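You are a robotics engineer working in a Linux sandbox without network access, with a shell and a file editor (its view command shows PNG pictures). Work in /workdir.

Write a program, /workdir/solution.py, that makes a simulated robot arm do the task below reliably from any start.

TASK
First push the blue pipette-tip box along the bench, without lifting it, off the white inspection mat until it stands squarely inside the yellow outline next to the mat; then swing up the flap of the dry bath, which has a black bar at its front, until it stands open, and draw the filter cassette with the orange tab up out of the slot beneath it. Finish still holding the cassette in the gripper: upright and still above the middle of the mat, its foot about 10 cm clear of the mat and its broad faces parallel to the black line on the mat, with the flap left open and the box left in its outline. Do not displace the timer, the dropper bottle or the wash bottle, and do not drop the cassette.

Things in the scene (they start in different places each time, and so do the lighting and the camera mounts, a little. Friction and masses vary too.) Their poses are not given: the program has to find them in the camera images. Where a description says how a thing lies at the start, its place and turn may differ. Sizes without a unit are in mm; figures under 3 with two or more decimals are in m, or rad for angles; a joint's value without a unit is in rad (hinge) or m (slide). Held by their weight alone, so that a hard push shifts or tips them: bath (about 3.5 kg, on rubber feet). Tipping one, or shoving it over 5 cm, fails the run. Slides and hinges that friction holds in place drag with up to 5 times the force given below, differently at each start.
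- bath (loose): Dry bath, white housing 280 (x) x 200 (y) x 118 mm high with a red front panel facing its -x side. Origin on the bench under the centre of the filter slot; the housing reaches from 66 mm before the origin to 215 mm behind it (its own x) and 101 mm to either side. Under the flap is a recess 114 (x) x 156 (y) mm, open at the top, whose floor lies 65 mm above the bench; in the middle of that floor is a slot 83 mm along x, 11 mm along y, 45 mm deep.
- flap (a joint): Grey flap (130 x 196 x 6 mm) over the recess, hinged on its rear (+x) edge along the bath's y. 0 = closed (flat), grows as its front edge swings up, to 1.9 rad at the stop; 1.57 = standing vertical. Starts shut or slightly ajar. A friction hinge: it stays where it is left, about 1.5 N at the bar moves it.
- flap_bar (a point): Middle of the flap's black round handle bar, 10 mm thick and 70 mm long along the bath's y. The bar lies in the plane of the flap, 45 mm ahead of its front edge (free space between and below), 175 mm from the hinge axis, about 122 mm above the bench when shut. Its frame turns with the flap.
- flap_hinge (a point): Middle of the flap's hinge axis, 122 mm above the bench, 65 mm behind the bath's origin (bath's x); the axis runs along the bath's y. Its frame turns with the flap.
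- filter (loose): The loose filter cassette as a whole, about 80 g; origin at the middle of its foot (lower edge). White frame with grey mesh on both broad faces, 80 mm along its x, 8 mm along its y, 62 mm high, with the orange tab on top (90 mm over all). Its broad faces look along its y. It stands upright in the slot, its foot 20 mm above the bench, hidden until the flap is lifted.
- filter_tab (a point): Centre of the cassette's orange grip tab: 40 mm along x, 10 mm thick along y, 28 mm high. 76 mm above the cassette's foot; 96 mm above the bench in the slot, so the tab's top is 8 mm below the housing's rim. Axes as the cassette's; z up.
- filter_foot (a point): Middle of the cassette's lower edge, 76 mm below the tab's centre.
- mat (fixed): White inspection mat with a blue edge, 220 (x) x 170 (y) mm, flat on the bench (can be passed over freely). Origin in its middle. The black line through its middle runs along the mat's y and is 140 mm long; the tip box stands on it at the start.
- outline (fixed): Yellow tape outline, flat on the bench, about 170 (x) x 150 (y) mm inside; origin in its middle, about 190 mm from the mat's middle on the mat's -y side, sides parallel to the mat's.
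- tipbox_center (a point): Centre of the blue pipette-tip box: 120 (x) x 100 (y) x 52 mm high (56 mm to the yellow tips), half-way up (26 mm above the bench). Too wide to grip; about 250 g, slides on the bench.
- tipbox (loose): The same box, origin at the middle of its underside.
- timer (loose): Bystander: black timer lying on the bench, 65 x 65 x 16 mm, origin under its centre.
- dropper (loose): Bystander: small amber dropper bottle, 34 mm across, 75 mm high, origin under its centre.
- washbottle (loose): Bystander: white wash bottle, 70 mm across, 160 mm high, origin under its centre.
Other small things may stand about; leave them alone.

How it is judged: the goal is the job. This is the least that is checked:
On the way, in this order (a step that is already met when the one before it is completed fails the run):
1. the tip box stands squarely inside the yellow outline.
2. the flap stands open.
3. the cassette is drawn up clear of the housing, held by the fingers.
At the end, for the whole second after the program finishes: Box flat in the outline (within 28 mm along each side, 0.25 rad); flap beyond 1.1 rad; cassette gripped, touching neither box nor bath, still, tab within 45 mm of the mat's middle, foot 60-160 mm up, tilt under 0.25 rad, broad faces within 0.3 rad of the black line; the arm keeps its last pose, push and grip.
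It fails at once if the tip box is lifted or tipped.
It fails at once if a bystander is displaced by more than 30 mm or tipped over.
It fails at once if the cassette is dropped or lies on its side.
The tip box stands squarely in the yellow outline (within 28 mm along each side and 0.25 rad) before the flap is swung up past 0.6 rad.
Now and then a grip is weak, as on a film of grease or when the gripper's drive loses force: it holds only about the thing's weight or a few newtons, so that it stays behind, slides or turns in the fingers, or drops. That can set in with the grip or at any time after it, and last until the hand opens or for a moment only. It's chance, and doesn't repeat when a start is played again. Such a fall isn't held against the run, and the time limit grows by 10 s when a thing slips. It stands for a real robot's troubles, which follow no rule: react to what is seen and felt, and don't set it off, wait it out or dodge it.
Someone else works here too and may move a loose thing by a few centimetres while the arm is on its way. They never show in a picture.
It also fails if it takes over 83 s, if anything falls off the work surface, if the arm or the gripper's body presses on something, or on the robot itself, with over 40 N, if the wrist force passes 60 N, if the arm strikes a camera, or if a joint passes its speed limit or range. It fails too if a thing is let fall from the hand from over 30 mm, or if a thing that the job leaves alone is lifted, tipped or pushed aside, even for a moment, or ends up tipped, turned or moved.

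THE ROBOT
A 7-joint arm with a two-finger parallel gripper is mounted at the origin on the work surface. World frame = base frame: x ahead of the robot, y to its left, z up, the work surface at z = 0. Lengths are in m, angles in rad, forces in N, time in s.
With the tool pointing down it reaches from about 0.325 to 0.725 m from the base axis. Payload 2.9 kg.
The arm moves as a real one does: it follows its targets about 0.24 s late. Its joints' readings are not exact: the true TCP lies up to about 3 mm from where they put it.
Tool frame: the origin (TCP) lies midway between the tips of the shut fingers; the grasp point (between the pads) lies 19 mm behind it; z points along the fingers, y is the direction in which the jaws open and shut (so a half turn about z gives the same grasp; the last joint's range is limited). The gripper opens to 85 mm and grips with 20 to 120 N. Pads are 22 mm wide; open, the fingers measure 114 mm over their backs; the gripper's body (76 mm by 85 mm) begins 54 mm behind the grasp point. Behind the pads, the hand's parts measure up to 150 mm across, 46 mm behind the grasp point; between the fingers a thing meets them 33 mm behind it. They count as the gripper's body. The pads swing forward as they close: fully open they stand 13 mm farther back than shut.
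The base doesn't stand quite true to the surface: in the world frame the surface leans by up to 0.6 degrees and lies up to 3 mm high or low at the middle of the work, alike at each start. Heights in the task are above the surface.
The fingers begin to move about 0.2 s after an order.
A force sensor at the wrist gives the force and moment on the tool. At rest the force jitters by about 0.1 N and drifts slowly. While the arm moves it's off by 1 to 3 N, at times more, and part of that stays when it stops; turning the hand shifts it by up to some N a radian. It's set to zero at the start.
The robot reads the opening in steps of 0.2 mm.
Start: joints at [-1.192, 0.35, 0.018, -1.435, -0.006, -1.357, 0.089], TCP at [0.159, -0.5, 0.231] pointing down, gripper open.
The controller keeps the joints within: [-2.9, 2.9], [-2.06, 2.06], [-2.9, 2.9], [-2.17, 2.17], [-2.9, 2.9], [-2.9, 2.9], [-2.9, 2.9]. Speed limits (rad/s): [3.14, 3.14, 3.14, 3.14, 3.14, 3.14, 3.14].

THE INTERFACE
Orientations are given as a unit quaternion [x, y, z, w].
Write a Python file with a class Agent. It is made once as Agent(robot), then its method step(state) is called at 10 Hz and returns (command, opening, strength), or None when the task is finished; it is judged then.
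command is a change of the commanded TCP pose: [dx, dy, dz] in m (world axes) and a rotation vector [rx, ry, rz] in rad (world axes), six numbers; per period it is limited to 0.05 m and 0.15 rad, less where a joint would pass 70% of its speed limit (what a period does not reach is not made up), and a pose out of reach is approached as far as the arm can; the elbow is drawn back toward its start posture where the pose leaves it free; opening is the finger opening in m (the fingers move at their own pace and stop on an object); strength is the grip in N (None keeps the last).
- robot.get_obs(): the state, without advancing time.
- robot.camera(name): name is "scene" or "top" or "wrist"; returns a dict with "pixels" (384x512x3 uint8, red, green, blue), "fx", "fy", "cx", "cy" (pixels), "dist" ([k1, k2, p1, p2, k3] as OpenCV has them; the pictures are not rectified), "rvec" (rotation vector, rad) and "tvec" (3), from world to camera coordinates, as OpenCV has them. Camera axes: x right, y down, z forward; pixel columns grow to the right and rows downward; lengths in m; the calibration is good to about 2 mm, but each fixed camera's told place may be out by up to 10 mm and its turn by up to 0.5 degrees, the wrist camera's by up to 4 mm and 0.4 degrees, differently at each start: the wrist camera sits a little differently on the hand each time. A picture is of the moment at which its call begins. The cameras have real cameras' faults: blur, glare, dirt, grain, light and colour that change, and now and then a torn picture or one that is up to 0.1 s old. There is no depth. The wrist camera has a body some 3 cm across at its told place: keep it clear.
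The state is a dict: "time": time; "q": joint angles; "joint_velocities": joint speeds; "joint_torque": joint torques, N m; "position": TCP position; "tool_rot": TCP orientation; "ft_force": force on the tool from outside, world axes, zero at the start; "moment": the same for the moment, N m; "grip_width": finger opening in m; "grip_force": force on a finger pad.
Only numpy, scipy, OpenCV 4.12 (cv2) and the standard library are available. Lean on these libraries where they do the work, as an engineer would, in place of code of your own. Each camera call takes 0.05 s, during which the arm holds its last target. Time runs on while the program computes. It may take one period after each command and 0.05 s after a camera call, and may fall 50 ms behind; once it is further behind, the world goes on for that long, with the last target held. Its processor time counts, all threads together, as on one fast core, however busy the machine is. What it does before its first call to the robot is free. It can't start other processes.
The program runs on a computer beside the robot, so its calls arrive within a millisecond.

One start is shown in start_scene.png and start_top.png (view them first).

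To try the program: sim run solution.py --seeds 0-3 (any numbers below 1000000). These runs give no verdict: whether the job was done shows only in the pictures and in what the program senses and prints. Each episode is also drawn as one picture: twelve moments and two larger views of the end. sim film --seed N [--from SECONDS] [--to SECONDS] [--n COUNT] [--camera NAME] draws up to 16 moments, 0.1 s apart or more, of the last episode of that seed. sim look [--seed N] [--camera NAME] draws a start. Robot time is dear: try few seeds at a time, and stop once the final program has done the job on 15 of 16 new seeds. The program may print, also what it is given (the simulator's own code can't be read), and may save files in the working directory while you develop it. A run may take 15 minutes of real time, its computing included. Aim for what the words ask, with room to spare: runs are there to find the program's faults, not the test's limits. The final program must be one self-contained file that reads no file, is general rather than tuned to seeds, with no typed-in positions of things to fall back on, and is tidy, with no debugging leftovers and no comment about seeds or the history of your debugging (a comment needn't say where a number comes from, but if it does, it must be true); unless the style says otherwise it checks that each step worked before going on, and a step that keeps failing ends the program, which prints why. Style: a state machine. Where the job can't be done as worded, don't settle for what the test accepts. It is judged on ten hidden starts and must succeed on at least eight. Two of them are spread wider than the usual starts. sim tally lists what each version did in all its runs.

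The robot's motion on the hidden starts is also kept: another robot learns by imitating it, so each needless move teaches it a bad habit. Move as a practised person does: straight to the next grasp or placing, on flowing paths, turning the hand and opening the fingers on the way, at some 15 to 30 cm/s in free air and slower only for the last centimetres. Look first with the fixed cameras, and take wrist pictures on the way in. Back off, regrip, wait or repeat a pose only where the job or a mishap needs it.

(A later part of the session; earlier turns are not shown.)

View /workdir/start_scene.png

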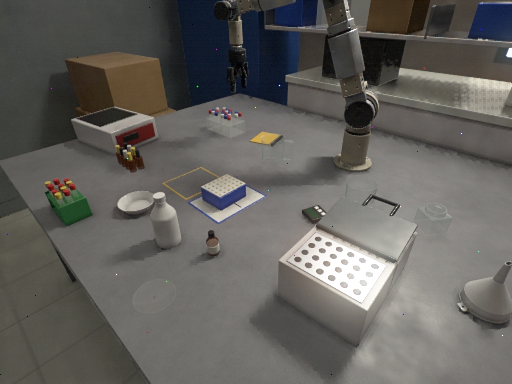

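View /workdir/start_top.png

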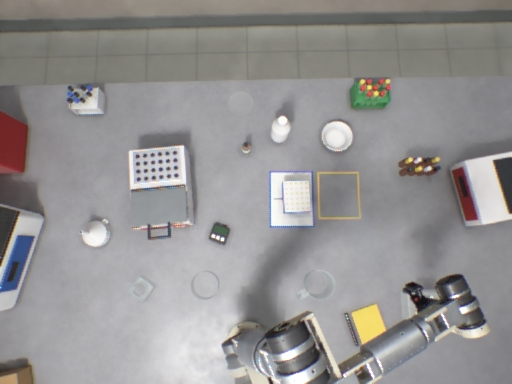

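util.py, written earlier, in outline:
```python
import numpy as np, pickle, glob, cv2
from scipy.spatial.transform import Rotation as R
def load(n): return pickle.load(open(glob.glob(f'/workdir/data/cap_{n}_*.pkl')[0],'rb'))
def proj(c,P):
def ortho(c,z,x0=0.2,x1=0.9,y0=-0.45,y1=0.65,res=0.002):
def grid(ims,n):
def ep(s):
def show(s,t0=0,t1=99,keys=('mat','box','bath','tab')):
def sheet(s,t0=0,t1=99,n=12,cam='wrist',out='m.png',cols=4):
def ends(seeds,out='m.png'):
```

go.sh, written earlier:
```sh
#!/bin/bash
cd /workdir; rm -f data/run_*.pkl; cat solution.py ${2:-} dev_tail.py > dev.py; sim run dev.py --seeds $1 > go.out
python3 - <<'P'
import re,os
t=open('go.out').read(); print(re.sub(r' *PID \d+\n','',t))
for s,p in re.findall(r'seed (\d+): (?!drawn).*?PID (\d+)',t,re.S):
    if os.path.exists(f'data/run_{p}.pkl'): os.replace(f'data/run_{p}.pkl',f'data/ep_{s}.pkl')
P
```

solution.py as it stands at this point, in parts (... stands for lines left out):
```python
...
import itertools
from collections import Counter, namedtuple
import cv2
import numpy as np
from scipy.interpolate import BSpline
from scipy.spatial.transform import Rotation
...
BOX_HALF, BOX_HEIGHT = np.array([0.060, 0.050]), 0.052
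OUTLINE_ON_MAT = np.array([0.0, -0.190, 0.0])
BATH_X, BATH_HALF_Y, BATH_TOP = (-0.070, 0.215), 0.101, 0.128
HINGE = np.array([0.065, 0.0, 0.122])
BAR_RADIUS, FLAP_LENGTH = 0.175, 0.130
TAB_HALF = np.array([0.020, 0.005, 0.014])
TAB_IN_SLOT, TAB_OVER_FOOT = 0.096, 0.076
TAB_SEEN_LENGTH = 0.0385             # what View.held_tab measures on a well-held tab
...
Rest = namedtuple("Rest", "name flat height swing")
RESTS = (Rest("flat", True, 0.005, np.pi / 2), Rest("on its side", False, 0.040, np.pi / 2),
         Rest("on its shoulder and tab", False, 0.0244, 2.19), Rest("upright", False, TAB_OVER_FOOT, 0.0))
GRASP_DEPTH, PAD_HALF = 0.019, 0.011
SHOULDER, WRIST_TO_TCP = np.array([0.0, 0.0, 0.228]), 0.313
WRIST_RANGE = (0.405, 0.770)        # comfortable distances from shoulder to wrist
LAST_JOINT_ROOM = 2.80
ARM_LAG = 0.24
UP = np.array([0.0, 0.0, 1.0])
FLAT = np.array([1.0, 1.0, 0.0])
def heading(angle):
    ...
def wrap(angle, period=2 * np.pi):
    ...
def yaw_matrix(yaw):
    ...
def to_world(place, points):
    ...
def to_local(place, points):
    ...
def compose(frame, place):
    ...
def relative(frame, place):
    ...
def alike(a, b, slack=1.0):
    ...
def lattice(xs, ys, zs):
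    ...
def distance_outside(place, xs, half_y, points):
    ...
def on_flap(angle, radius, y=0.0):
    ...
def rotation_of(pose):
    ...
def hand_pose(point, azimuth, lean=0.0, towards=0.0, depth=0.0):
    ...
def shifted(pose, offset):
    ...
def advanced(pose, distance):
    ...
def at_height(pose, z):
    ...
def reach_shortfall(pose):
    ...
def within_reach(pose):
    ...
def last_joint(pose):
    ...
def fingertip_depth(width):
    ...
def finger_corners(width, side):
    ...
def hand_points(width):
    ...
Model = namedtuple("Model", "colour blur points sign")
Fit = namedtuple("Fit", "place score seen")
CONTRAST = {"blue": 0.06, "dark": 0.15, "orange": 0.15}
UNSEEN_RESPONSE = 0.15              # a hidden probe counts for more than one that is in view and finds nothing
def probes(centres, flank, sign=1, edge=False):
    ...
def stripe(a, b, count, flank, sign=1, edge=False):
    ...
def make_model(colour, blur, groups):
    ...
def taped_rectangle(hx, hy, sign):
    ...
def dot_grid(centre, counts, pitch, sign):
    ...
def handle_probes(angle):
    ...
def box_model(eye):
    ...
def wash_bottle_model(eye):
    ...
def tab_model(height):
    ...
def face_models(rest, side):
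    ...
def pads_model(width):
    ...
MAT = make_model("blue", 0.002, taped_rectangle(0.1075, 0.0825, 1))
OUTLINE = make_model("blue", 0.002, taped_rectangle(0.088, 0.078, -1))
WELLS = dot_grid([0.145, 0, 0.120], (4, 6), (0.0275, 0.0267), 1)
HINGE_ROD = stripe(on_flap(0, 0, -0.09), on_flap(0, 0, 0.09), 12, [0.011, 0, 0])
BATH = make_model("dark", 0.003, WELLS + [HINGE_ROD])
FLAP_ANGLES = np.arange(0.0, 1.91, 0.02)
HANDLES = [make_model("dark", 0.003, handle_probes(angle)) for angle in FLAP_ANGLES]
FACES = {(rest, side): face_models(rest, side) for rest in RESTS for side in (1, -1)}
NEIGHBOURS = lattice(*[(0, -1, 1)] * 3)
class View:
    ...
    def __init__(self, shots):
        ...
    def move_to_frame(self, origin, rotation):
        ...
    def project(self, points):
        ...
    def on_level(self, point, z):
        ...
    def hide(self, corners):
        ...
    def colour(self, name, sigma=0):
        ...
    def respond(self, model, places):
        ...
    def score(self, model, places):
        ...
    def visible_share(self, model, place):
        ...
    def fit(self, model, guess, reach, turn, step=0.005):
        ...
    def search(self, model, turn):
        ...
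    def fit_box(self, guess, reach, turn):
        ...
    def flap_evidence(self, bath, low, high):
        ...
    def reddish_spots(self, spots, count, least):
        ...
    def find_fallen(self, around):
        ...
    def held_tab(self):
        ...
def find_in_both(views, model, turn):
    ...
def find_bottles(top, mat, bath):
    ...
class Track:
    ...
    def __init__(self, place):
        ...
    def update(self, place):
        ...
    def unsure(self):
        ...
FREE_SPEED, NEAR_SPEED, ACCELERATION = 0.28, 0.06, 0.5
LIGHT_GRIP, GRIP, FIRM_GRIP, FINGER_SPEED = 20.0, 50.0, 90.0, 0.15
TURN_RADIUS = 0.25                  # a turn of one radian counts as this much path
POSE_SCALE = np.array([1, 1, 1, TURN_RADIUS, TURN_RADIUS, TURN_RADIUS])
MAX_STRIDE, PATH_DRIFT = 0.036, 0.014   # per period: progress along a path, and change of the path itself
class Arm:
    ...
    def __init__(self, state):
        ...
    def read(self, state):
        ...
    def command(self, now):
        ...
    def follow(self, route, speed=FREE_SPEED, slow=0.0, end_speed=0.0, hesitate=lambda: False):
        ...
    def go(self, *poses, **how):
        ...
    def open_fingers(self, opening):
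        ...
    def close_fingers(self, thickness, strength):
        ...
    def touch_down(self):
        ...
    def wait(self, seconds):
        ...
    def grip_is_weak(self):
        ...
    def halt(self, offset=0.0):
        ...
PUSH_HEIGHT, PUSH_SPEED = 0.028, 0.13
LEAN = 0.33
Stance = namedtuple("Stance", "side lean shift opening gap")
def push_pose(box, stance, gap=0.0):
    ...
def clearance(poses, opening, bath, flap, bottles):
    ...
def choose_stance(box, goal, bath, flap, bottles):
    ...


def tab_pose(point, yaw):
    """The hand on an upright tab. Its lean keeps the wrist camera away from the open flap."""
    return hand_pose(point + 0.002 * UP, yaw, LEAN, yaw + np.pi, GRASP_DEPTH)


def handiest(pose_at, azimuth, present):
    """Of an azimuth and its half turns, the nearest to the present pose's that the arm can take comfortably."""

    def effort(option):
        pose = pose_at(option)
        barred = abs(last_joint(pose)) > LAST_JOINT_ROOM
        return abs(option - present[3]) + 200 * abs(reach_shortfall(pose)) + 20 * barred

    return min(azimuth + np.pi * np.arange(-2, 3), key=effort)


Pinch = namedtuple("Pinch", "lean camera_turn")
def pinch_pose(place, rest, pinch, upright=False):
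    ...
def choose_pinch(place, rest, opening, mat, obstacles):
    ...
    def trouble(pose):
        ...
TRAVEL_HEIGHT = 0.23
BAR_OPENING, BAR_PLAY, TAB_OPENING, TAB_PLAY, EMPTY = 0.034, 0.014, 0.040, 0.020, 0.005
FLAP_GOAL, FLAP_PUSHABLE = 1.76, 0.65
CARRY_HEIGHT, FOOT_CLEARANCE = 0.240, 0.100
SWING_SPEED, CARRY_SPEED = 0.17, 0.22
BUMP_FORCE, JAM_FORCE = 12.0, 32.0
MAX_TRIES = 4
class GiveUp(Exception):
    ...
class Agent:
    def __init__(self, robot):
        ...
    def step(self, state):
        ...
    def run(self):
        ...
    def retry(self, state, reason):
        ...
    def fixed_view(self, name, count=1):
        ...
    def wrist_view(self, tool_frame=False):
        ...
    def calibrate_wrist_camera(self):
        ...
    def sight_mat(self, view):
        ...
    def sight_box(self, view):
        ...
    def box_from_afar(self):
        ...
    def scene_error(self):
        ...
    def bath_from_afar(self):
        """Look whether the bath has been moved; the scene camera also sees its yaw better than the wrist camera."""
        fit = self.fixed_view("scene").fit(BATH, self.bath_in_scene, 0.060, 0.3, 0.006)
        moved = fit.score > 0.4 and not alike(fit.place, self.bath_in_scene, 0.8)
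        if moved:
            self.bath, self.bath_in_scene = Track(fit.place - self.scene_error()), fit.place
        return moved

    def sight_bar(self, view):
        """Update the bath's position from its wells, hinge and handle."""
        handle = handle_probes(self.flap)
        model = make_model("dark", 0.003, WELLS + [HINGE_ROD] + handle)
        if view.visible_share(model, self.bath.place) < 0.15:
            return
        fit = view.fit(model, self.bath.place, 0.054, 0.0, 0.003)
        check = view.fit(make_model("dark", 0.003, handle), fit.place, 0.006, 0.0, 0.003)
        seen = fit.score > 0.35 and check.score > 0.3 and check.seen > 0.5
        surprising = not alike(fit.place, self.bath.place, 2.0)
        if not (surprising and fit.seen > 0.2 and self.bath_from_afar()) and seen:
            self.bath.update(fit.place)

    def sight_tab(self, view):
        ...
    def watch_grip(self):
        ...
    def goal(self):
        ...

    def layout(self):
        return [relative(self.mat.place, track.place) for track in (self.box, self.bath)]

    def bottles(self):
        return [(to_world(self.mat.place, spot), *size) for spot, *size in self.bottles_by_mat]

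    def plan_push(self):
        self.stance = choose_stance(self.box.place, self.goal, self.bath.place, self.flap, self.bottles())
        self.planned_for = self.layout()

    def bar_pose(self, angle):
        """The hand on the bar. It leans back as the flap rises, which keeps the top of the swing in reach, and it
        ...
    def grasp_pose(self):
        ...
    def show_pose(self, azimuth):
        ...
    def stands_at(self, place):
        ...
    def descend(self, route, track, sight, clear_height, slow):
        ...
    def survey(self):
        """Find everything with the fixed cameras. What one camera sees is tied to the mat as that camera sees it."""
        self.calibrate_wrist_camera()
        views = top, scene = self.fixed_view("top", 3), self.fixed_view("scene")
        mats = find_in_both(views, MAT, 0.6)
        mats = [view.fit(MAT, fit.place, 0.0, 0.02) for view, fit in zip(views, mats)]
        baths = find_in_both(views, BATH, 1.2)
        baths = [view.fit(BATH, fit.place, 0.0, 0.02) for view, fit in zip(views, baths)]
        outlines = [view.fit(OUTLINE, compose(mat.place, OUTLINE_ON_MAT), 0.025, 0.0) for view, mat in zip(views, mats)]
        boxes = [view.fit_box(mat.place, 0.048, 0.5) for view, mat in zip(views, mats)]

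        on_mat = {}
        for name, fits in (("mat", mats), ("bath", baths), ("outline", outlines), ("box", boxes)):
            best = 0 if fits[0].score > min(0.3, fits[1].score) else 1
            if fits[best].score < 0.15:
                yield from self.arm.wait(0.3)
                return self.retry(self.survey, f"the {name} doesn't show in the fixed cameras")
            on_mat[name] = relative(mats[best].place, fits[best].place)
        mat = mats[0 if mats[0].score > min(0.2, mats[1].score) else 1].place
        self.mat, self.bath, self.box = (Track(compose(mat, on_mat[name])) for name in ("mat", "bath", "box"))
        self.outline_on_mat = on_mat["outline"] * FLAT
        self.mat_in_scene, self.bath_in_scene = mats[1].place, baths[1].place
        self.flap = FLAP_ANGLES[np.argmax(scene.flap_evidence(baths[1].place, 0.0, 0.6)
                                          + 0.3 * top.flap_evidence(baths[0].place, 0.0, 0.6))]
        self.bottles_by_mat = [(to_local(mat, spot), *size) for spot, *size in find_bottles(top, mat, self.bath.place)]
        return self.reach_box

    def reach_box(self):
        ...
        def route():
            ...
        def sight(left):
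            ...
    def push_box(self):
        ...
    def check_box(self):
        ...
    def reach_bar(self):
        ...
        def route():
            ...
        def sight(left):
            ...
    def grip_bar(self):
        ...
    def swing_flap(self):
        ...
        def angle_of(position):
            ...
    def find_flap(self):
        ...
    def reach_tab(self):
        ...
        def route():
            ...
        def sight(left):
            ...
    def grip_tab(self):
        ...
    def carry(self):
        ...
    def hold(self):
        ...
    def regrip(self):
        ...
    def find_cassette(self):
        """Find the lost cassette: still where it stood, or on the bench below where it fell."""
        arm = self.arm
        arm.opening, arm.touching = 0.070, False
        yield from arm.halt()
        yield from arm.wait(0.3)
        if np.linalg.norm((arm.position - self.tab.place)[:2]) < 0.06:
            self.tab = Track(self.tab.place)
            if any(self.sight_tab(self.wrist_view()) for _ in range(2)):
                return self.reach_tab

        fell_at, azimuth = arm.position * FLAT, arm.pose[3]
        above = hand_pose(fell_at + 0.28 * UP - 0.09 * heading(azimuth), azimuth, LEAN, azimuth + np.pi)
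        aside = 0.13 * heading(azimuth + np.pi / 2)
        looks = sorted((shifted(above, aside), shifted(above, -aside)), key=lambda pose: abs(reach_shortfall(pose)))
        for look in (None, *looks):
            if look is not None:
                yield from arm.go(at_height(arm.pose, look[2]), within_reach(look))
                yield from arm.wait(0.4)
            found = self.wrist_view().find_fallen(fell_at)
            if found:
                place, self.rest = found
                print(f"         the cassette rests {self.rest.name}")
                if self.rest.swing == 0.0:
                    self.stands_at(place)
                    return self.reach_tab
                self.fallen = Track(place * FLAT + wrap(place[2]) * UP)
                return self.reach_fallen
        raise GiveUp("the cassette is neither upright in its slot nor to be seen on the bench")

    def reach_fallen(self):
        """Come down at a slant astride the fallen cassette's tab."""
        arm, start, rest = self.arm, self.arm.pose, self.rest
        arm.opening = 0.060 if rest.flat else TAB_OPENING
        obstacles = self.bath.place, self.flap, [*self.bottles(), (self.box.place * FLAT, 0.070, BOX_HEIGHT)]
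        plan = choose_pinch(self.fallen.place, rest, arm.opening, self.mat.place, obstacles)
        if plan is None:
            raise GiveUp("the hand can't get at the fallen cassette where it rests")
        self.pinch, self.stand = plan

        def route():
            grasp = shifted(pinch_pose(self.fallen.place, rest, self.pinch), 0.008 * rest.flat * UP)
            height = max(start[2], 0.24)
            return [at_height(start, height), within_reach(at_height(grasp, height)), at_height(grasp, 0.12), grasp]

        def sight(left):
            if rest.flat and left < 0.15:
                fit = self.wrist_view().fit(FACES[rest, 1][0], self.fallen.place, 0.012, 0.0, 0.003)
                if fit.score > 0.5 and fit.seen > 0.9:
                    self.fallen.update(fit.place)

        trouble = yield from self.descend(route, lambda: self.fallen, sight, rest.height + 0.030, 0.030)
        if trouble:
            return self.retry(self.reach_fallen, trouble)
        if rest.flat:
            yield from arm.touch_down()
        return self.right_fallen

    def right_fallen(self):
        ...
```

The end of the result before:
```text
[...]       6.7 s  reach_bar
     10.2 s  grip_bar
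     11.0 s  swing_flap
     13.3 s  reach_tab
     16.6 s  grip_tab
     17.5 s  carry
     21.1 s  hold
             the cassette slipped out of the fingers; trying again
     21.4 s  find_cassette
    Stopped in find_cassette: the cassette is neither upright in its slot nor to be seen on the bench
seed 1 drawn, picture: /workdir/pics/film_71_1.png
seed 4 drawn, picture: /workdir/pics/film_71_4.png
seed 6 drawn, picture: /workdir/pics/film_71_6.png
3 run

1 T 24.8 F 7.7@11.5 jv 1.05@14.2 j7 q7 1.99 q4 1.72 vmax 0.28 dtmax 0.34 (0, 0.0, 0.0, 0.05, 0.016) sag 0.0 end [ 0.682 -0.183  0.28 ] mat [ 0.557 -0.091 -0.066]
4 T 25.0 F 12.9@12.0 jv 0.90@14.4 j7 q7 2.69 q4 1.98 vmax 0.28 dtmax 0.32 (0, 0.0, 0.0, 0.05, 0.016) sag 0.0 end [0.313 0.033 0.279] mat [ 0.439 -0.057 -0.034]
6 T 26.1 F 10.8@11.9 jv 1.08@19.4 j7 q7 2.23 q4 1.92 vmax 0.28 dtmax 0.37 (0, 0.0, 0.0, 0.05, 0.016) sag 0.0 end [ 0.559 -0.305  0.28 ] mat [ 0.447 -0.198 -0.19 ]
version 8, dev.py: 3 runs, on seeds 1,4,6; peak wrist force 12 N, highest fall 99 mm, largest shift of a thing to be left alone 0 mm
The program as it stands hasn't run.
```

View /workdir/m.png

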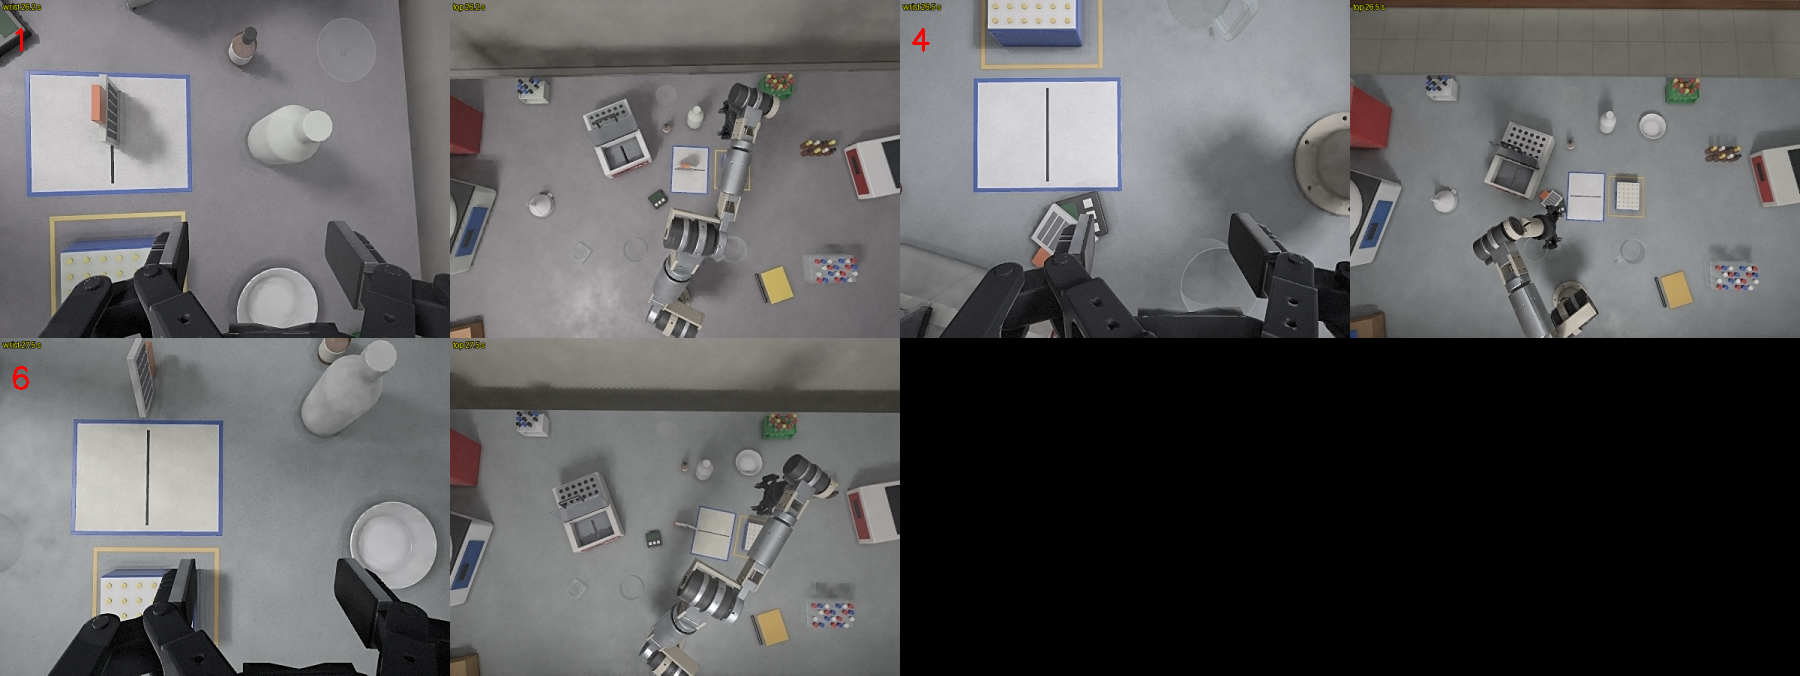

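```bash
cd /workdir && cat t4.py | head -30; cat > t9.py <<'E'
from t4 import *
ims=[]
for s in (1,6,4):
  L,P=ep(s)
  for n,st,c in P[-3:]:
    v=wv(st,c,L[-1]['co']); im=np.ascontiguousarray(v.pixels[...,::-1])
    span = np.arange(-0.24, 0.24, 0.004)
    for spot in v.reddish_spots(lattice(span, span, [0.03]) + L[-1]['mat'][0] * FLAT, 3, 0.08):
        cv2.circle(im,tuple(v.project(spot).astype(int)),8,(0,255,0),1)
        best=[]
        for rest, yaw in itertools.product(RESTS, np.arange(-np.pi, np.pi, 0.2)):
                guess = v.on_level(spot, rest.height) * FLAT + yaw * UP
                eye = to_local(guess, v.eye)
                tab, mesh = FACES[rest, 1 if rest.flat or eye[1] < 0 else -1]
                nearby = guess + lattice(*[np.arange(-0.008, 0.009, 0.002)] * 2, (-0.07, 0.0, 0.07))
                a,b = v.score(mesh, nearby) , v.score(tab, nearby); i=(a+b).argmax()
                best.append((round(float(a[i]+b[i]),2),round(float(a[i]),2),rest.name,nearby[i],round(eye[1]/np.linalg.norm(eye),2),tab,mesh))
        best.sort(key=lambda b:-b[0]); print(s,st['time'],spot,[b[:5] for b in best[:2]])
        for m in best[0][5:]:
            for p in v.project(to_world(best[0][3],m.points[0])): cv2.circle(im,tuple(p.astype(int)),1,(255,0,0),-1)
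    ims.append(im)
cv2.imwrite('m.png',grid(ims,3))
E
python3 t9.py
```

View /workdir/m.png

```text
from util import *
from solution import *
def wv(st,c,co):
    v=View([c]); r=R.from_quat(st['tool_rot']); p=st['position']; v.eye+=r.apply(co)
    for side in (1,-1): v.hide(r.apply(finger_corners(st['grip_width'],side))+p)
    v.hide(r.apply(lattice((0.0, 0.012), (-0.10, 0.08), (-0.045, -0.070))) + p)
    return v
if __name__=='__main__':
  ims=[]
  for s in [0,5,13,14,18,24,11]:
    L,P=ep(s); co=L[-1]['co']; print('seed',s)
    pb=None
    for l in L:
        if l['bath'] and l['bath'][1]!=pb: pb=l['bath'][1]; print('  bath',round(l['st']['time'],2),l['st']['position'],l['bath'])
    H=[p for p in P if p[0]=='wrist' and p[1]['grip_force']>30]
    F=[]
    for _,st,c in H:
        v=wv(st,c,co); g=st['position']-R.from_quat(st['tool_rot']).apply(UP)*.019
        a,cen,m=v.find_tab(g,0.05); ys,xs=np.nonzero(m); F.append([a,*cen,np.percentile(ys,1),np.percentile(ys,99)])
    print(np.array(F).T.round().astype(int))
    for i in (0,5,10,-1):
        _,st,c=H[i]; v=wv(st,c,co); g=st['position']-R.from_quat(st['tool_rot']).apply(UP)*.019
        m=v.find_tab(g,0.05)[2]; im=cv2.resize(v.pixels[160:,240:380,::-1],None,fx=2,fy=2); cs,_=cv2.findContours(cv2.resize(m[160:,240:380].astype(np.uint8),None,fx=2,fy=2),0,1); cv2.drawContours(im,cs,-1,(0,255,0),1); ims.append(im)
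  cv2.imwrite('m.png',grid(ims,7))
1 20.6917 [ 0.573 -0.067  0.03 ] [(0.69, 0.32, 'upright', array([ 0.572, -0.069,  1.258]), np.float64(0.08)), (0.68, 0.31, 'upright', array([ 0.572, -0.069, -1.872]), np.float64(-0.08))]
1 20.6917 [0.585 0.109 0.03 ] [(0.62, 0.34, 'on its side', array([0.585, 0.101, 2.258]), np.float64(0.36)), (0.58, 0.38, 'on its side', array([0.585, 0.099, 2.388]), np.float64(0.41))]
1 20.6917 [ 0.477 -0.151  0.03 ] [(0.45, 0.3, 'on its side', array([ 0.473, -0.154, -2.742]), np.float64(-0.18)), (0.44, 0.29, 'on its side', array([ 0.481, -0.156, -2.542]), np.float64(-0.12))]
1 22.7333 [ 0.589 -0.059  0.03 ] [(0.98, 0.58, 'upright', array([ 0.564, -0.067, -1.672]), np.float64(-0.31)), (0.98, 0.58, 'upright', array([ 0.564, -0.067,  1.458]), np.float64(0.32))]
1 22.7333 [0.581 0.093 0.03 ] [(0.52, 0.33, 'flat', array([0.599, 0.115, 2.528]), np.float64(0.57)), (0.51, 0.33, 'flat', array([0.597, 0.115, 2.588]), np.float64(0.56))]
1 22.7333 [ 0.625 -0.207  0.03 ] [(0.55, 0.27, 'on its side', array([ 0.625, -0.207, -0.672]), np.float64(-0.19)), (0.55, 0.26, 'on its side', array([ 0.623, -0.205, -0.612]), np.float64(-0.1))]
1 24.8417 [ 0.553 -0.055  0.03 ] [(0.83, 0.47, 'upright', array([ 0.563, -0.065, -1.672]), np.float64(0.21)), (0.83, 0.45, 'upright', array([ 0.563, -0.063,  1.458]), np.float64(-0.2))]
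1 24.8417 [0.745 0.017 0.03 ] [(0.6, 0.31, 'on its side', array([0.744, 0.013, 2.258]), np.float64(0.37)), (0.57, 0.28, 'on its side', array([0.746, 0.015, 2.128]), np.float64(0.34))]
1 24.8417 [ 0.481 -0.227  0.03 ] [(0.53, 0.3, 'on its side', array([ 0.489, -0.229,  2.988]), np.float64(-0.19)), (0.51, 0.27, 'on its side', array([ 0.489, -0.231, -3.212]), np.float64(-0.17))]
6 21.8667 [ 0.491 -0.306  0.03 ] [(0.34, 0.19, 'on its side', array([ 0.488, -0.293, -1.872]), np.float64(-0.29)), (0.34, 0.19, 'on its side', array([ 0.494, -0.299, -1.742]), np.float64(-0.22))]
6 21.8667 [ 0.355 -0.294  0.03 ] [(0.35, 0.2, 'on its side', array([ 0.351, -0.285, -1.272]), np.float64(0.29)), (0.35, 0.2, 'on its side', array([ 0.363, -0.281, -1.072]), np.float64(0.35))]
6 21.8667 [ 0.451 -0.298  0.03 ] [(0.41, 0.26, 'on its side', array([ 0.444, -0.289, -1.542]), np.float64(-0.04)), (0.41, 0.26, 'on its side', array([ 0.454, -0.289, -1.272]), np.float64(0.04))]
6 23.9333 [ 0.487 -0.026  0.03 ] [(0.65, 0.36, 'on its shoulder and tab', array([ 0.489, -0.031,  1.328]), np.float64(0.25)), (0.63, 0.36, 'on its shoulder and tab', array([ 0.487, -0.031,  1.388]), np.float64(0.34))]
6 23.9333 [ 0.511 -0.322  0.03 ] [(0.61, 0.26, 'upright', array([ 0.483, -0.319, -1.472]), np.float64(-0.4)), (0.6, 0.26, 'upright', array([ 0.483, -0.319, -1.412]), np.float64(-0.36))]
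6 23.9333 [ 0.351 -0.29   0.03 ] [(0.62, 0.39, 'flat', array([ 0.36 , -0.302,  2.988]), np.float64(-0.14)), (0.6, 0.38, 'flat', array([ 0.362, -0.296,  2.858]), np.float64(-0.1))]
6 26.0667 [ 0.487 -0.022  0.03 ] [(0.5, 0.3, 'on its shoulder and tab', array([ 0.484, -0.019,  1.328]), np.float64(-0.26)), (0.47, 0.24, 'on its side', array([ 0.486, -0.026,  1.258]), np.float64(-0.25))]
6 26.0667 [ 0.527 -0.326  0.03 ] [(0.56, 0.27, 'flat', array([ 0.518, -0.337, -0.342]), np.float64(0.13)), (0.55, 0.35, 'flat', array([ 0.518, -0.327, -0.142]), np.float64(0.13))]
6 26.0667 [ 0.503 -0.438  0.03 ] [(0.37, 0.22, 'on its side', array([ 0.511, -0.426, -1.672]), np.float64(0.02)), (0.36, 0.21, 'on its side', array([ 0.495, -0.426, -2.212]), np.float64(-0.11))]
4 20.9667 [0.663 0.019 0.03 ] [(0.35, 0.2, 'flat', array([0.677, 0.022, 0.258]), np.float64(-0.12)), (0.35, 0.2, 'upright', array([ 0.638,  0.006, -1.272]), np.float64(-0.51))]
4 20.9667 [ 0.371 -0.017  0.03 ] [(0.39, 0.24, 'on its side', array([ 0.376, -0.014, -3.212]), np.float64(0.19)), (0.39, 0.25, 'on its side', array([ 0.376, -0.018,  3.128]), np.float64(0.17))]
4 20.9667 [ 0.523 -0.157  0.03 ] [(0.75, 0.42, 'flat', array([ 0.521, -0.172, -0.072]), np.float64(0.21)), (0.75, 0.43, 'flat', array([ 0.521, -0.172, -0.012]), np.float64(0.25))]
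4 22.9917 [0.451 0.123 0.03 ] [(0.59, 0.31, 'upright', array([ 0.462,  0.105, -1.142]), np.float64(0.14)), (0.59, 0.32, 'upright', array([0.462, 0.105, 1.988]), np.float64(-0.13))]
4 22.9917 [0.663 0.019 0.03 ] [(0.49, 0.26, 'on its side', array([ 0.667,  0.014, -1.072]), np.float64(-0.16)), (0.49, 0.27, 'on its side', array([ 0.669,  0.014, -1.012]), np.float64(-0.15))]
4 22.9917 [ 0.539 -0.157  0.03 ] [(0.66, 0.34, 'on its side', array([ 0.532, -0.145,  0.728]), np.float64(0.2)), (0.63, 0.28, 'flat', array([ 0.528, -0.159,  0.788]), np.float64(0.15))]
4 25.0167 [0.443 0.115 0.03 ] [(0.47, 0.32, 'flat', array([0.448, 0.121, 0.988]), np.float64(0.1)), (0.45, 0.32, 'flat', array([0.452, 0.121, 0.928]), np.float64(0.03))]
4 25.0167 [ 0.515 -0.153  0.03 ] [(0.69, 0.35, 'on its side', array([ 0.514, -0.145,  0.728]), np.float64(0.47)), (0.67, 0.33, 'on its side', array([ 0.512, -0.143,  0.788]), np.float64(0.48))]
4 25.0167 [ 0.355 -0.153  0.03 ] [(0.7, 0.37, 'flat', array([ 0.364, -0.167, -3.142]), np.float64(-0.36)), (0.69, 0.35, 'flat', array([ 0.364, -0.167,  3.128]), np.float64(-0.36))]
```

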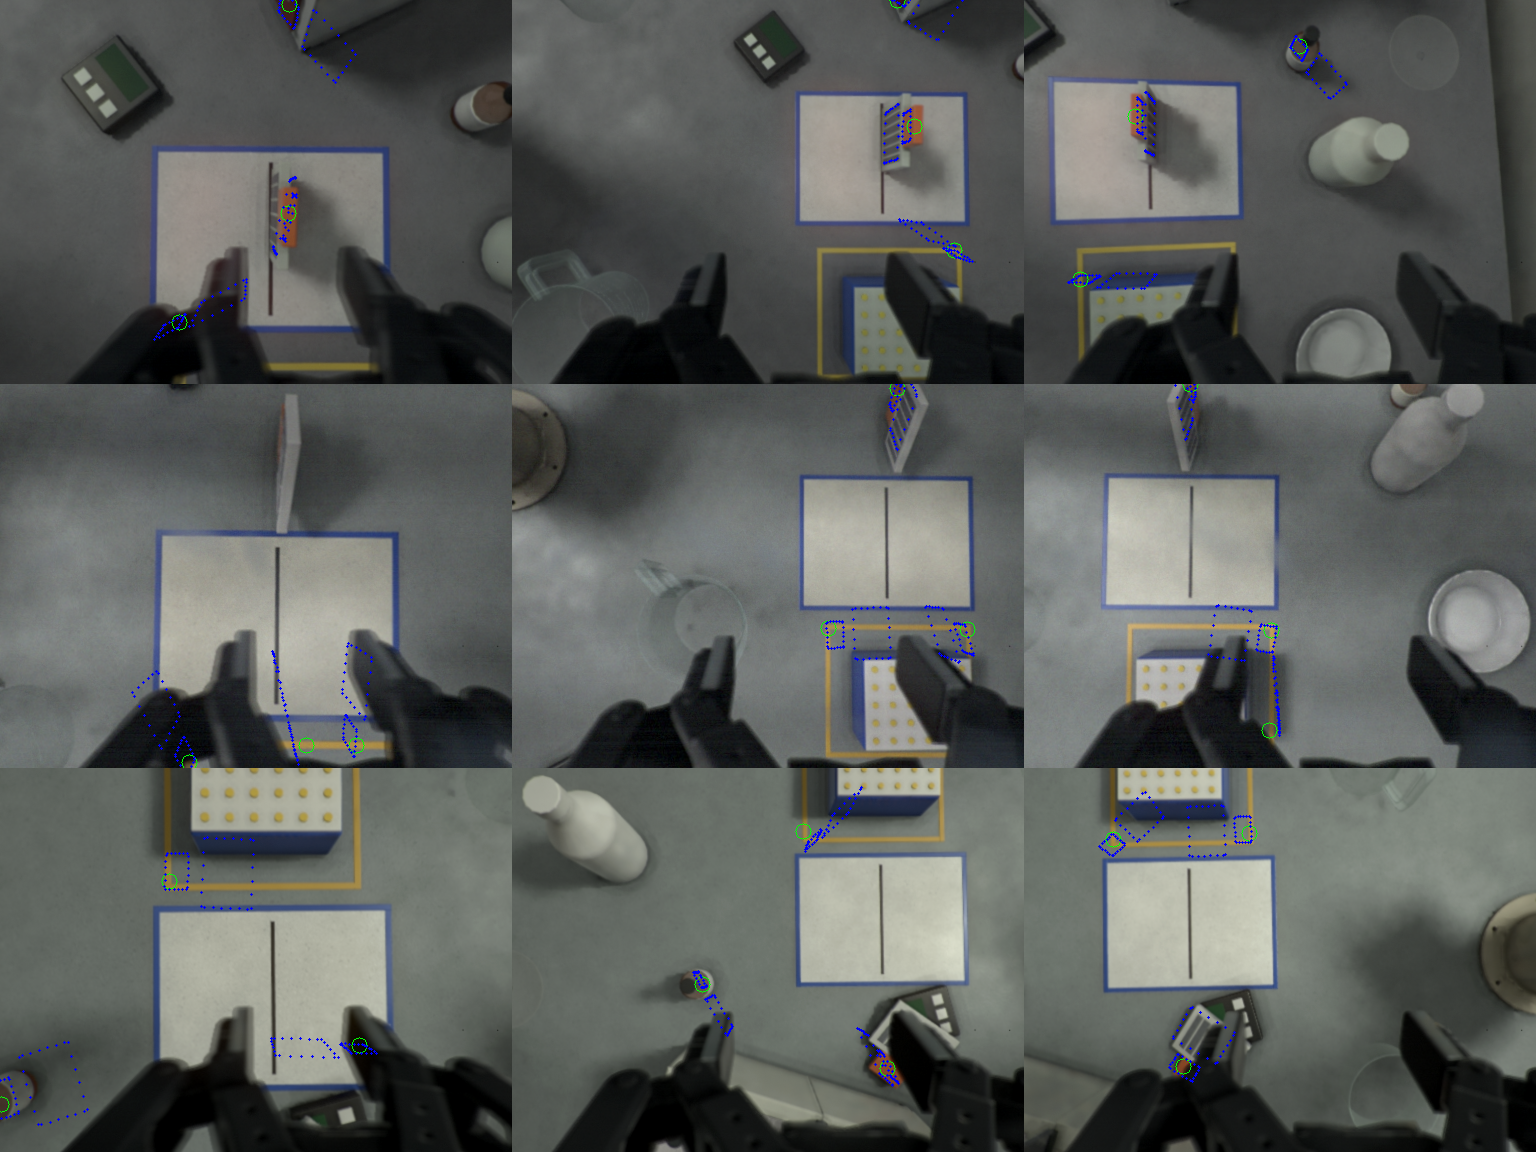

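```bash
cd /workdir && python3 - <<'E'
t=open('solution.py').read()
a=t.index('        fell_at, azimuth = arm.position * FLAT'); b=t.index('            if found:')
t=t[:a]+'''        target = self.cassette_from_afar()
        looks = [within_reach(look_pose(target, arm.pose[3], slant)) for slant in (0.35, -0.35, 0.0)]
        looks = [look for look in looks if clearance([look], arm.opening, *self.obstacles()) > 0.015]
        for look in (None, *sorted(looks, key=lambda pose: -np.linalg.norm(pose[4:]))):
            if look is not None:
                yield from arm.go(at_height(arm.pose, max(look[2], arm.pose[2])), look)
                yield from arm.wait(0.4)
            found = self.wrist_view().find_fallen(target)
'''+t[b:]
t=t.replace('''    def sight_bar(self, view):''','''    def cassette_from_afar(self):
        """Roughly where the fallen cassette's tab is: the scene camera's reddest spot near the hand that is new."""
        spots = lattice(*[np.arange(-0.24, 0.24, 0.004)] * 2, [0.03]) + self.arm.position * FLAT + self.scene_error()
        known = self.first_scene.reddish_spots(spots, 8, 0.04)
        for spot in self.fixed_view("scene").reddish_spots(spots, 5, 0.06):
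            if all(np.linalg.norm(spot - other) > 0.025 for other in known):
                return (spot - self.scene_error()) * FLAT
        return self.arm.position * FLAT

    def sight_bar(self, view):''')
t=t.replace('''        self.mat_in_scene, self.bath_in_scene = mats[1].place, baths[1].place
''','''        self.first_scene, self.mat_in_scene, self.bath_in_scene = scene, mats[1].place, baths[1].place
''')
t=t.replace('''def handiest(''','''def look_pose(target, azimuth, slant):
    """The hand with its camera on a point of the bench: from above, or at a slant from one side."""
    aside = heading(azimuth + np.pi / 2)
    pose = hand_pose(target + 0.25 * UP - 0.07 * heading(azimuth) + 0.5 * slant * aside, azimuth, LEAN, azimuth + np.pi)
    return pose - np.r_[np.zeros(4), slant * heading(azimuth)[:2]]


def handiest(''')
t=t.replace('''        obstacles = self.bath.place, self.flap, [*self.bottles(), (self.box.place * FLAT, 0.070, BOX_HEIGHT)]
        plan = choose_pinch(self.fallen.place, rest, arm.opening, self.mat.place, obstacles)
''','''        plan = choose_pinch(self.fallen.place, rest, arm.opening, self.mat.place, self.obstacles())
''')
t=t.replace('''    def plan_push(self):''','''    def obstacles(self):
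        return self.bath.place, self.flap, [*self.bottles(), (self.box.place * FLAT, 0.070, BOX_HEIGHT)]

    def plan_push(self):''')
t=t.replace('''        span = np.arange(-0.24, 0.24, 0.004)
        best = 1.0, None''','''        span = np.arange(-0.20, 0.20, 0.004)
        best = 0.9, None''')
open('solution.py','w').write(t)
E
python3 - <<'E'
from t4 import *
# how many resting poses have a plan?
rng=np.random.default_rng(0); D=pickle.load(open('t7.pkl','rb'))
for rest in RESTS[:3]:
    ok=0;N=0
    for s,(mat,box,bath,ms) in enumerate(D[:20]):
        for yaw in ([0,np.pi,np.pi/2,-np.pi/2] if rest.flat else [np.pi/2,-np.pi/2]):
            p=compose(mat,np.array([rng.normal()*.03,.04+rng.normal()*.04,yaw+rng.normal()*.3])); p[2]=wrap(p[2])
            r=choose_pinch(p,rest,.06 if rest.flat else .04,mat,(bath,1.72,[(compose(mat,OUTLINE_ON_MAT)*FLAT,.07,.052)]))
            N+=1; ok+=r is not None
    print(rest.name,ok,N)
E
```

```text
flat 73 80
on its side 38 40
on its shoulder and tab 30 40
```

```bash
cd /workdir && ./go.sh 1,6,7 hack_drop.py | grep -v -E "^ +[0-9]\.[0-9] s|box is off"; python3 -c "
from util import *
stats([1,6,7]); ends([1,6,7])"; sim tally | tail -2
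```

View /workdir/m.png

```text
seed 1: ran (28.97 s, 0.28 s of it while the program computed)
  peaks (forces smoothed over 0.04 s; joint_speed as a share of its limit): {'wrist_N': 7.63, 'joint_speed': 0.35}
  printed:
     10.5 s  swing_flap
     12.8 s  reach_tab
     16.1 s  grip_tab
     16.9 s  carry
     19.9 s  hold
             the cassette slipped out of the fingers; trying again
     20.1 s  find_cassette
             the cassette rests upright
     22.8 s  reach_tab
     25.4 s  grip_tab
     26.3 s  carry
     27.2 s  hold
     27.7 s  done: holding the cassette over the mat
seed 6: ran (25.87 s, 0.47 s of it while the program computed)
  peaks (forces smoothed over 0.04 s; joint_speed as a share of its limit): {'wrist_N': 6.28, 'joint_speed': 0.37}
  printed:
     10.2 s  grip_bar
     11.0 s  swing_flap
     13.3 s  reach_tab
     16.6 s  grip_tab
     17.5 s  carry
     21.1 s  hold
             the cassette slipped out of the fingers; trying again
     21.4 s  find_cassette
             the cassette rests on its side
     24.4 s  reach_fallen
    Stopped in reach_fallen: the hand can't get at the fallen cassette where it rests
seed 7: ran (25.27 s, 0.47 s of it while the program computed)
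  peaks (forces smoothed over 0.04 s; joint_speed as a share of its limit): {'wrist_N': 13.26, 'joint_speed': 0.3}
  printed:
     10.0 s  grip_bar
     10.8 s  swing_flap
     13.1 s  reach_tab
     16.4 s  grip_tab
     17.3 s  carry
     21.1 s  hold
             the cassette slipped out of the fingers; trying again
     21.2 s  find_cassette
             the cassette rests flat
     23.7 s  reach_fallen
    Stopped in reach_fallen: the hand can't get at the fallen cassette where it rests
seed 1 drawn, picture: /workdir/pics/film_74_1.png
seed 6 drawn, picture: /workdir/pics/film_74_6.png
seed 7 drawn, picture: /workdir/pics/film_74_7.png
3 run

1 T 27.7 F 8.7@11.4 jv 1.05@14.2 j7 q7 2.42 q4 1.86 vmax 0.28 dtmax 0.34 (0, 0.0, 0.0, 0.05, 0.016) sag 0.0 end [ 0.557 -0.082  0.157] mat [ 0.557 -0.091 -0.066]
6 T 24.4 F 6.7@11.9 jv 1.08@19.3 j7 q7 2.77 q4 1.92 vmax 0.28 dtmax 0.34 (0, 0.0, 0.0, 0.05, 0.016) sag 0.0 end [ 0.22  -0.38   0.249] mat [ 0.447 -0.198 -0.19 ]
7 T 23.7 F 14.0@12.1 jv 0.93@22.7 j4 q7 2.43 q4 1.92 vmax 0.28 dtmax 0.28 (0, 0.0, 0.0, 0.05, 0.016) sag 0.0 end [ 0.553 -0.078  0.25 ] mat [ 0.42  -0.195 -0.097]
version 9, dev.py: 3 runs, on seeds 1,6-7; peak wrist force 13 N, highest fall 85 mm, largest shift of a thing to be left alone 0 mm
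The program as it stands hasn't run.
```

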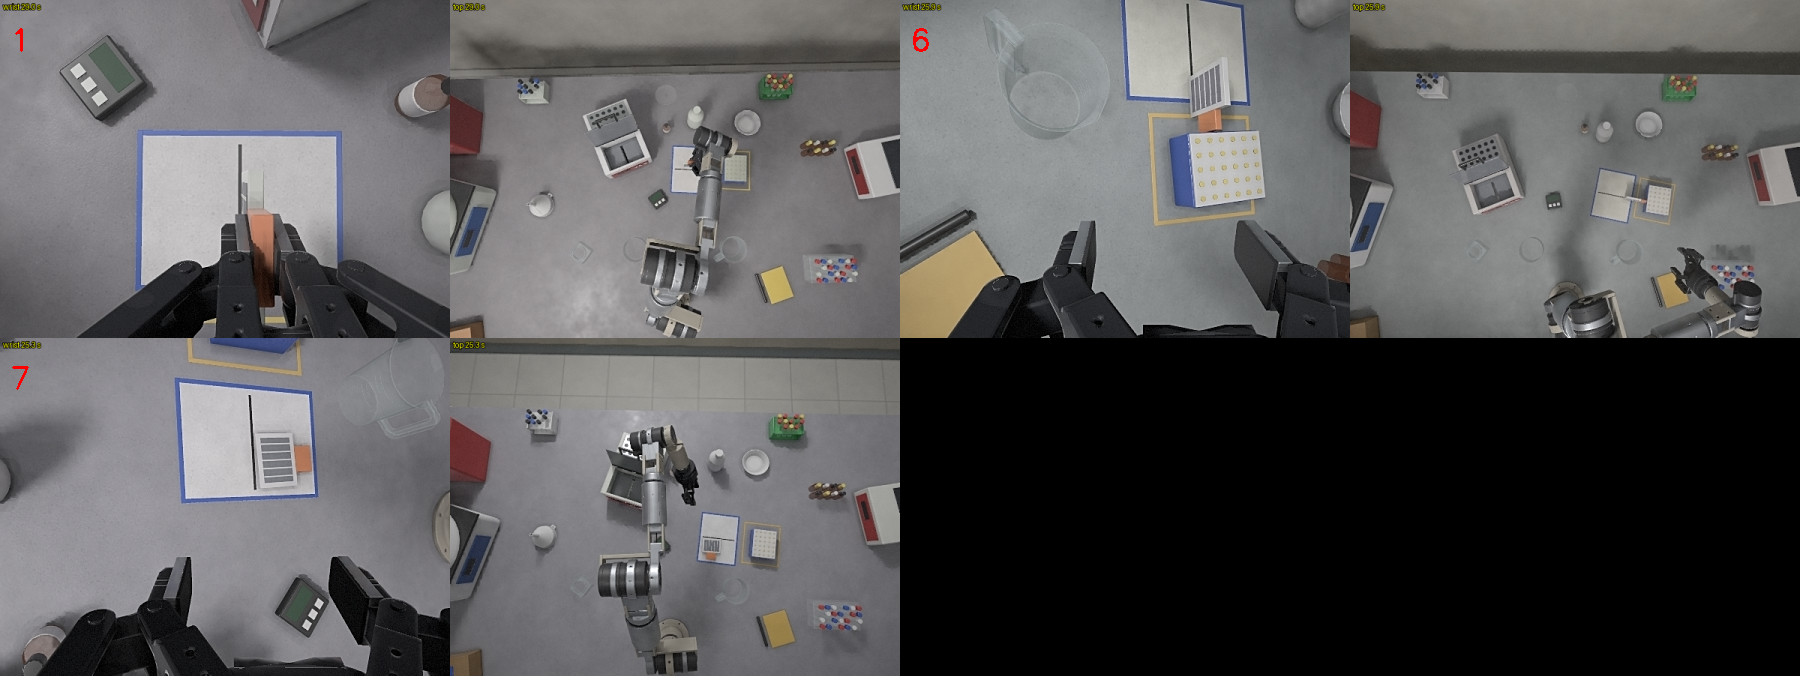

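```bash
cd /workdir && ./go.sh 0,3,22 hack_drop.py | grep -v -E "^ +[0-9]\.[0-9] s|box is off"; python3 -c "
from util import *
stats([0,3,22]); ends([0,3,22])"; sim tally | tail -2
```

View /workdir/m.png

```text
seed 0: ran (28.03 s, 0.53 s of it while the program computed)
  peaks (forces smoothed over 0.04 s; joint_speed as a share of its limit): {'wrist_N': 7.23, 'joint_speed': 0.29}
  printed:
     10.1 s  grip_bar
     10.9 s  swing_flap
     13.2 s  reach_tab
     16.4 s  grip_tab
     17.3 s  carry
     20.4 s  hold
             the cassette slipped out of the fingers; trying again
     20.5 s  find_cassette
    Stopped in find_cassette: the cassette is neither upright in its slot nor to be seen on the bench
seed 3: ran (28.72 s, 0.52 s of it while the program computed)
  peaks (forces smoothed over 0.04 s; joint_speed as a share of its limit): {'wrist_N': 9.37, 'joint_speed': 0.35}
  printed:
     10.0 s  grip_bar
     10.8 s  swing_flap
     13.1 s  reach_tab
     16.4 s  grip_tab
     17.3 s  carry
     20.6 s  hold
             the cassette slipped out of the fingers; trying again
     20.7 s  find_cassette
    Stopped in find_cassette: the cassette is neither upright in its slot nor to be seen on the bench
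seed 22: ran (39.32 s, 0.92 s of it while the program computed)
  peaks (forces smoothed over 0.04 s; joint_speed as a share of its limit): {'wrist_N': 43.09, 'joint_speed': 0.52}
  printed:
     10.3 s  grip_bar
     11.1 s  swing_flap
     13.5 s  reach_tab
     16.7 s  grip_tab
     17.6 s  carry
     21.6 s  hold
             the cassette slipped out of the fingers; trying again
     21.7 s  find_cassette
             the cassette rests flat
     24.3 s  reach_fallen
     29.4 s  right_fallen
             the cassette slipped out of the fingers; trying again
     30.2 s  find_cassette
    Stopped in find_cassette: the cassette is neither upright in its slot nor to be seen on the bench
seed 0 drawn, picture: /workdir/pics/film_77_0.png
seed 3 drawn, picture: /workdir/pics/film_77_3.png
seed 22 drawn, picture: /workdir/pics/film_77_22.png
3 run

0 T 26.7 F 6.5@11.3 jv 0.90@14.4 j7 q7 2.63 q4 2.11 vmax 0.28 dtmax 0.30 (0, 0.0, 0.0, 0.05, 0.016) sag 0.0 end [ 0.104 -0.255  0.248] mat [ 0.502 -0.093  0.138]
3 T 27.3 F 10.2@11.7 jv 1.10@24.5 j4 q7 2.22 q4 2.14 vmax 0.28 dtmax 0.30 (0, 0.0, 0.0, 0.05, 0.016) sag 0.0 end [ 0.546 -0.058  0.25 ] mat [ 0.522 -0.056 -0.022]
22 T 37.8 F 44.3@30.2 jv 1.61@34.3 j7 q7 2.40 q4 2.11 vmax 0.29 dtmax 0.34 (0, 0.0, 0.0, 0.05, 0.016) sag 0.0 end [ 0.428 -0.3    0.25 ] mat [ 0.547 -0.235 -0.01 ]
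version 9, dev.py: 6 runs, on seeds 0-1,3,6-7,22; peak wrist force 43 N, highest fall 85 mm, largest shift of a thing to be left alone 0 mm
The program as it stands hasn't run.
```

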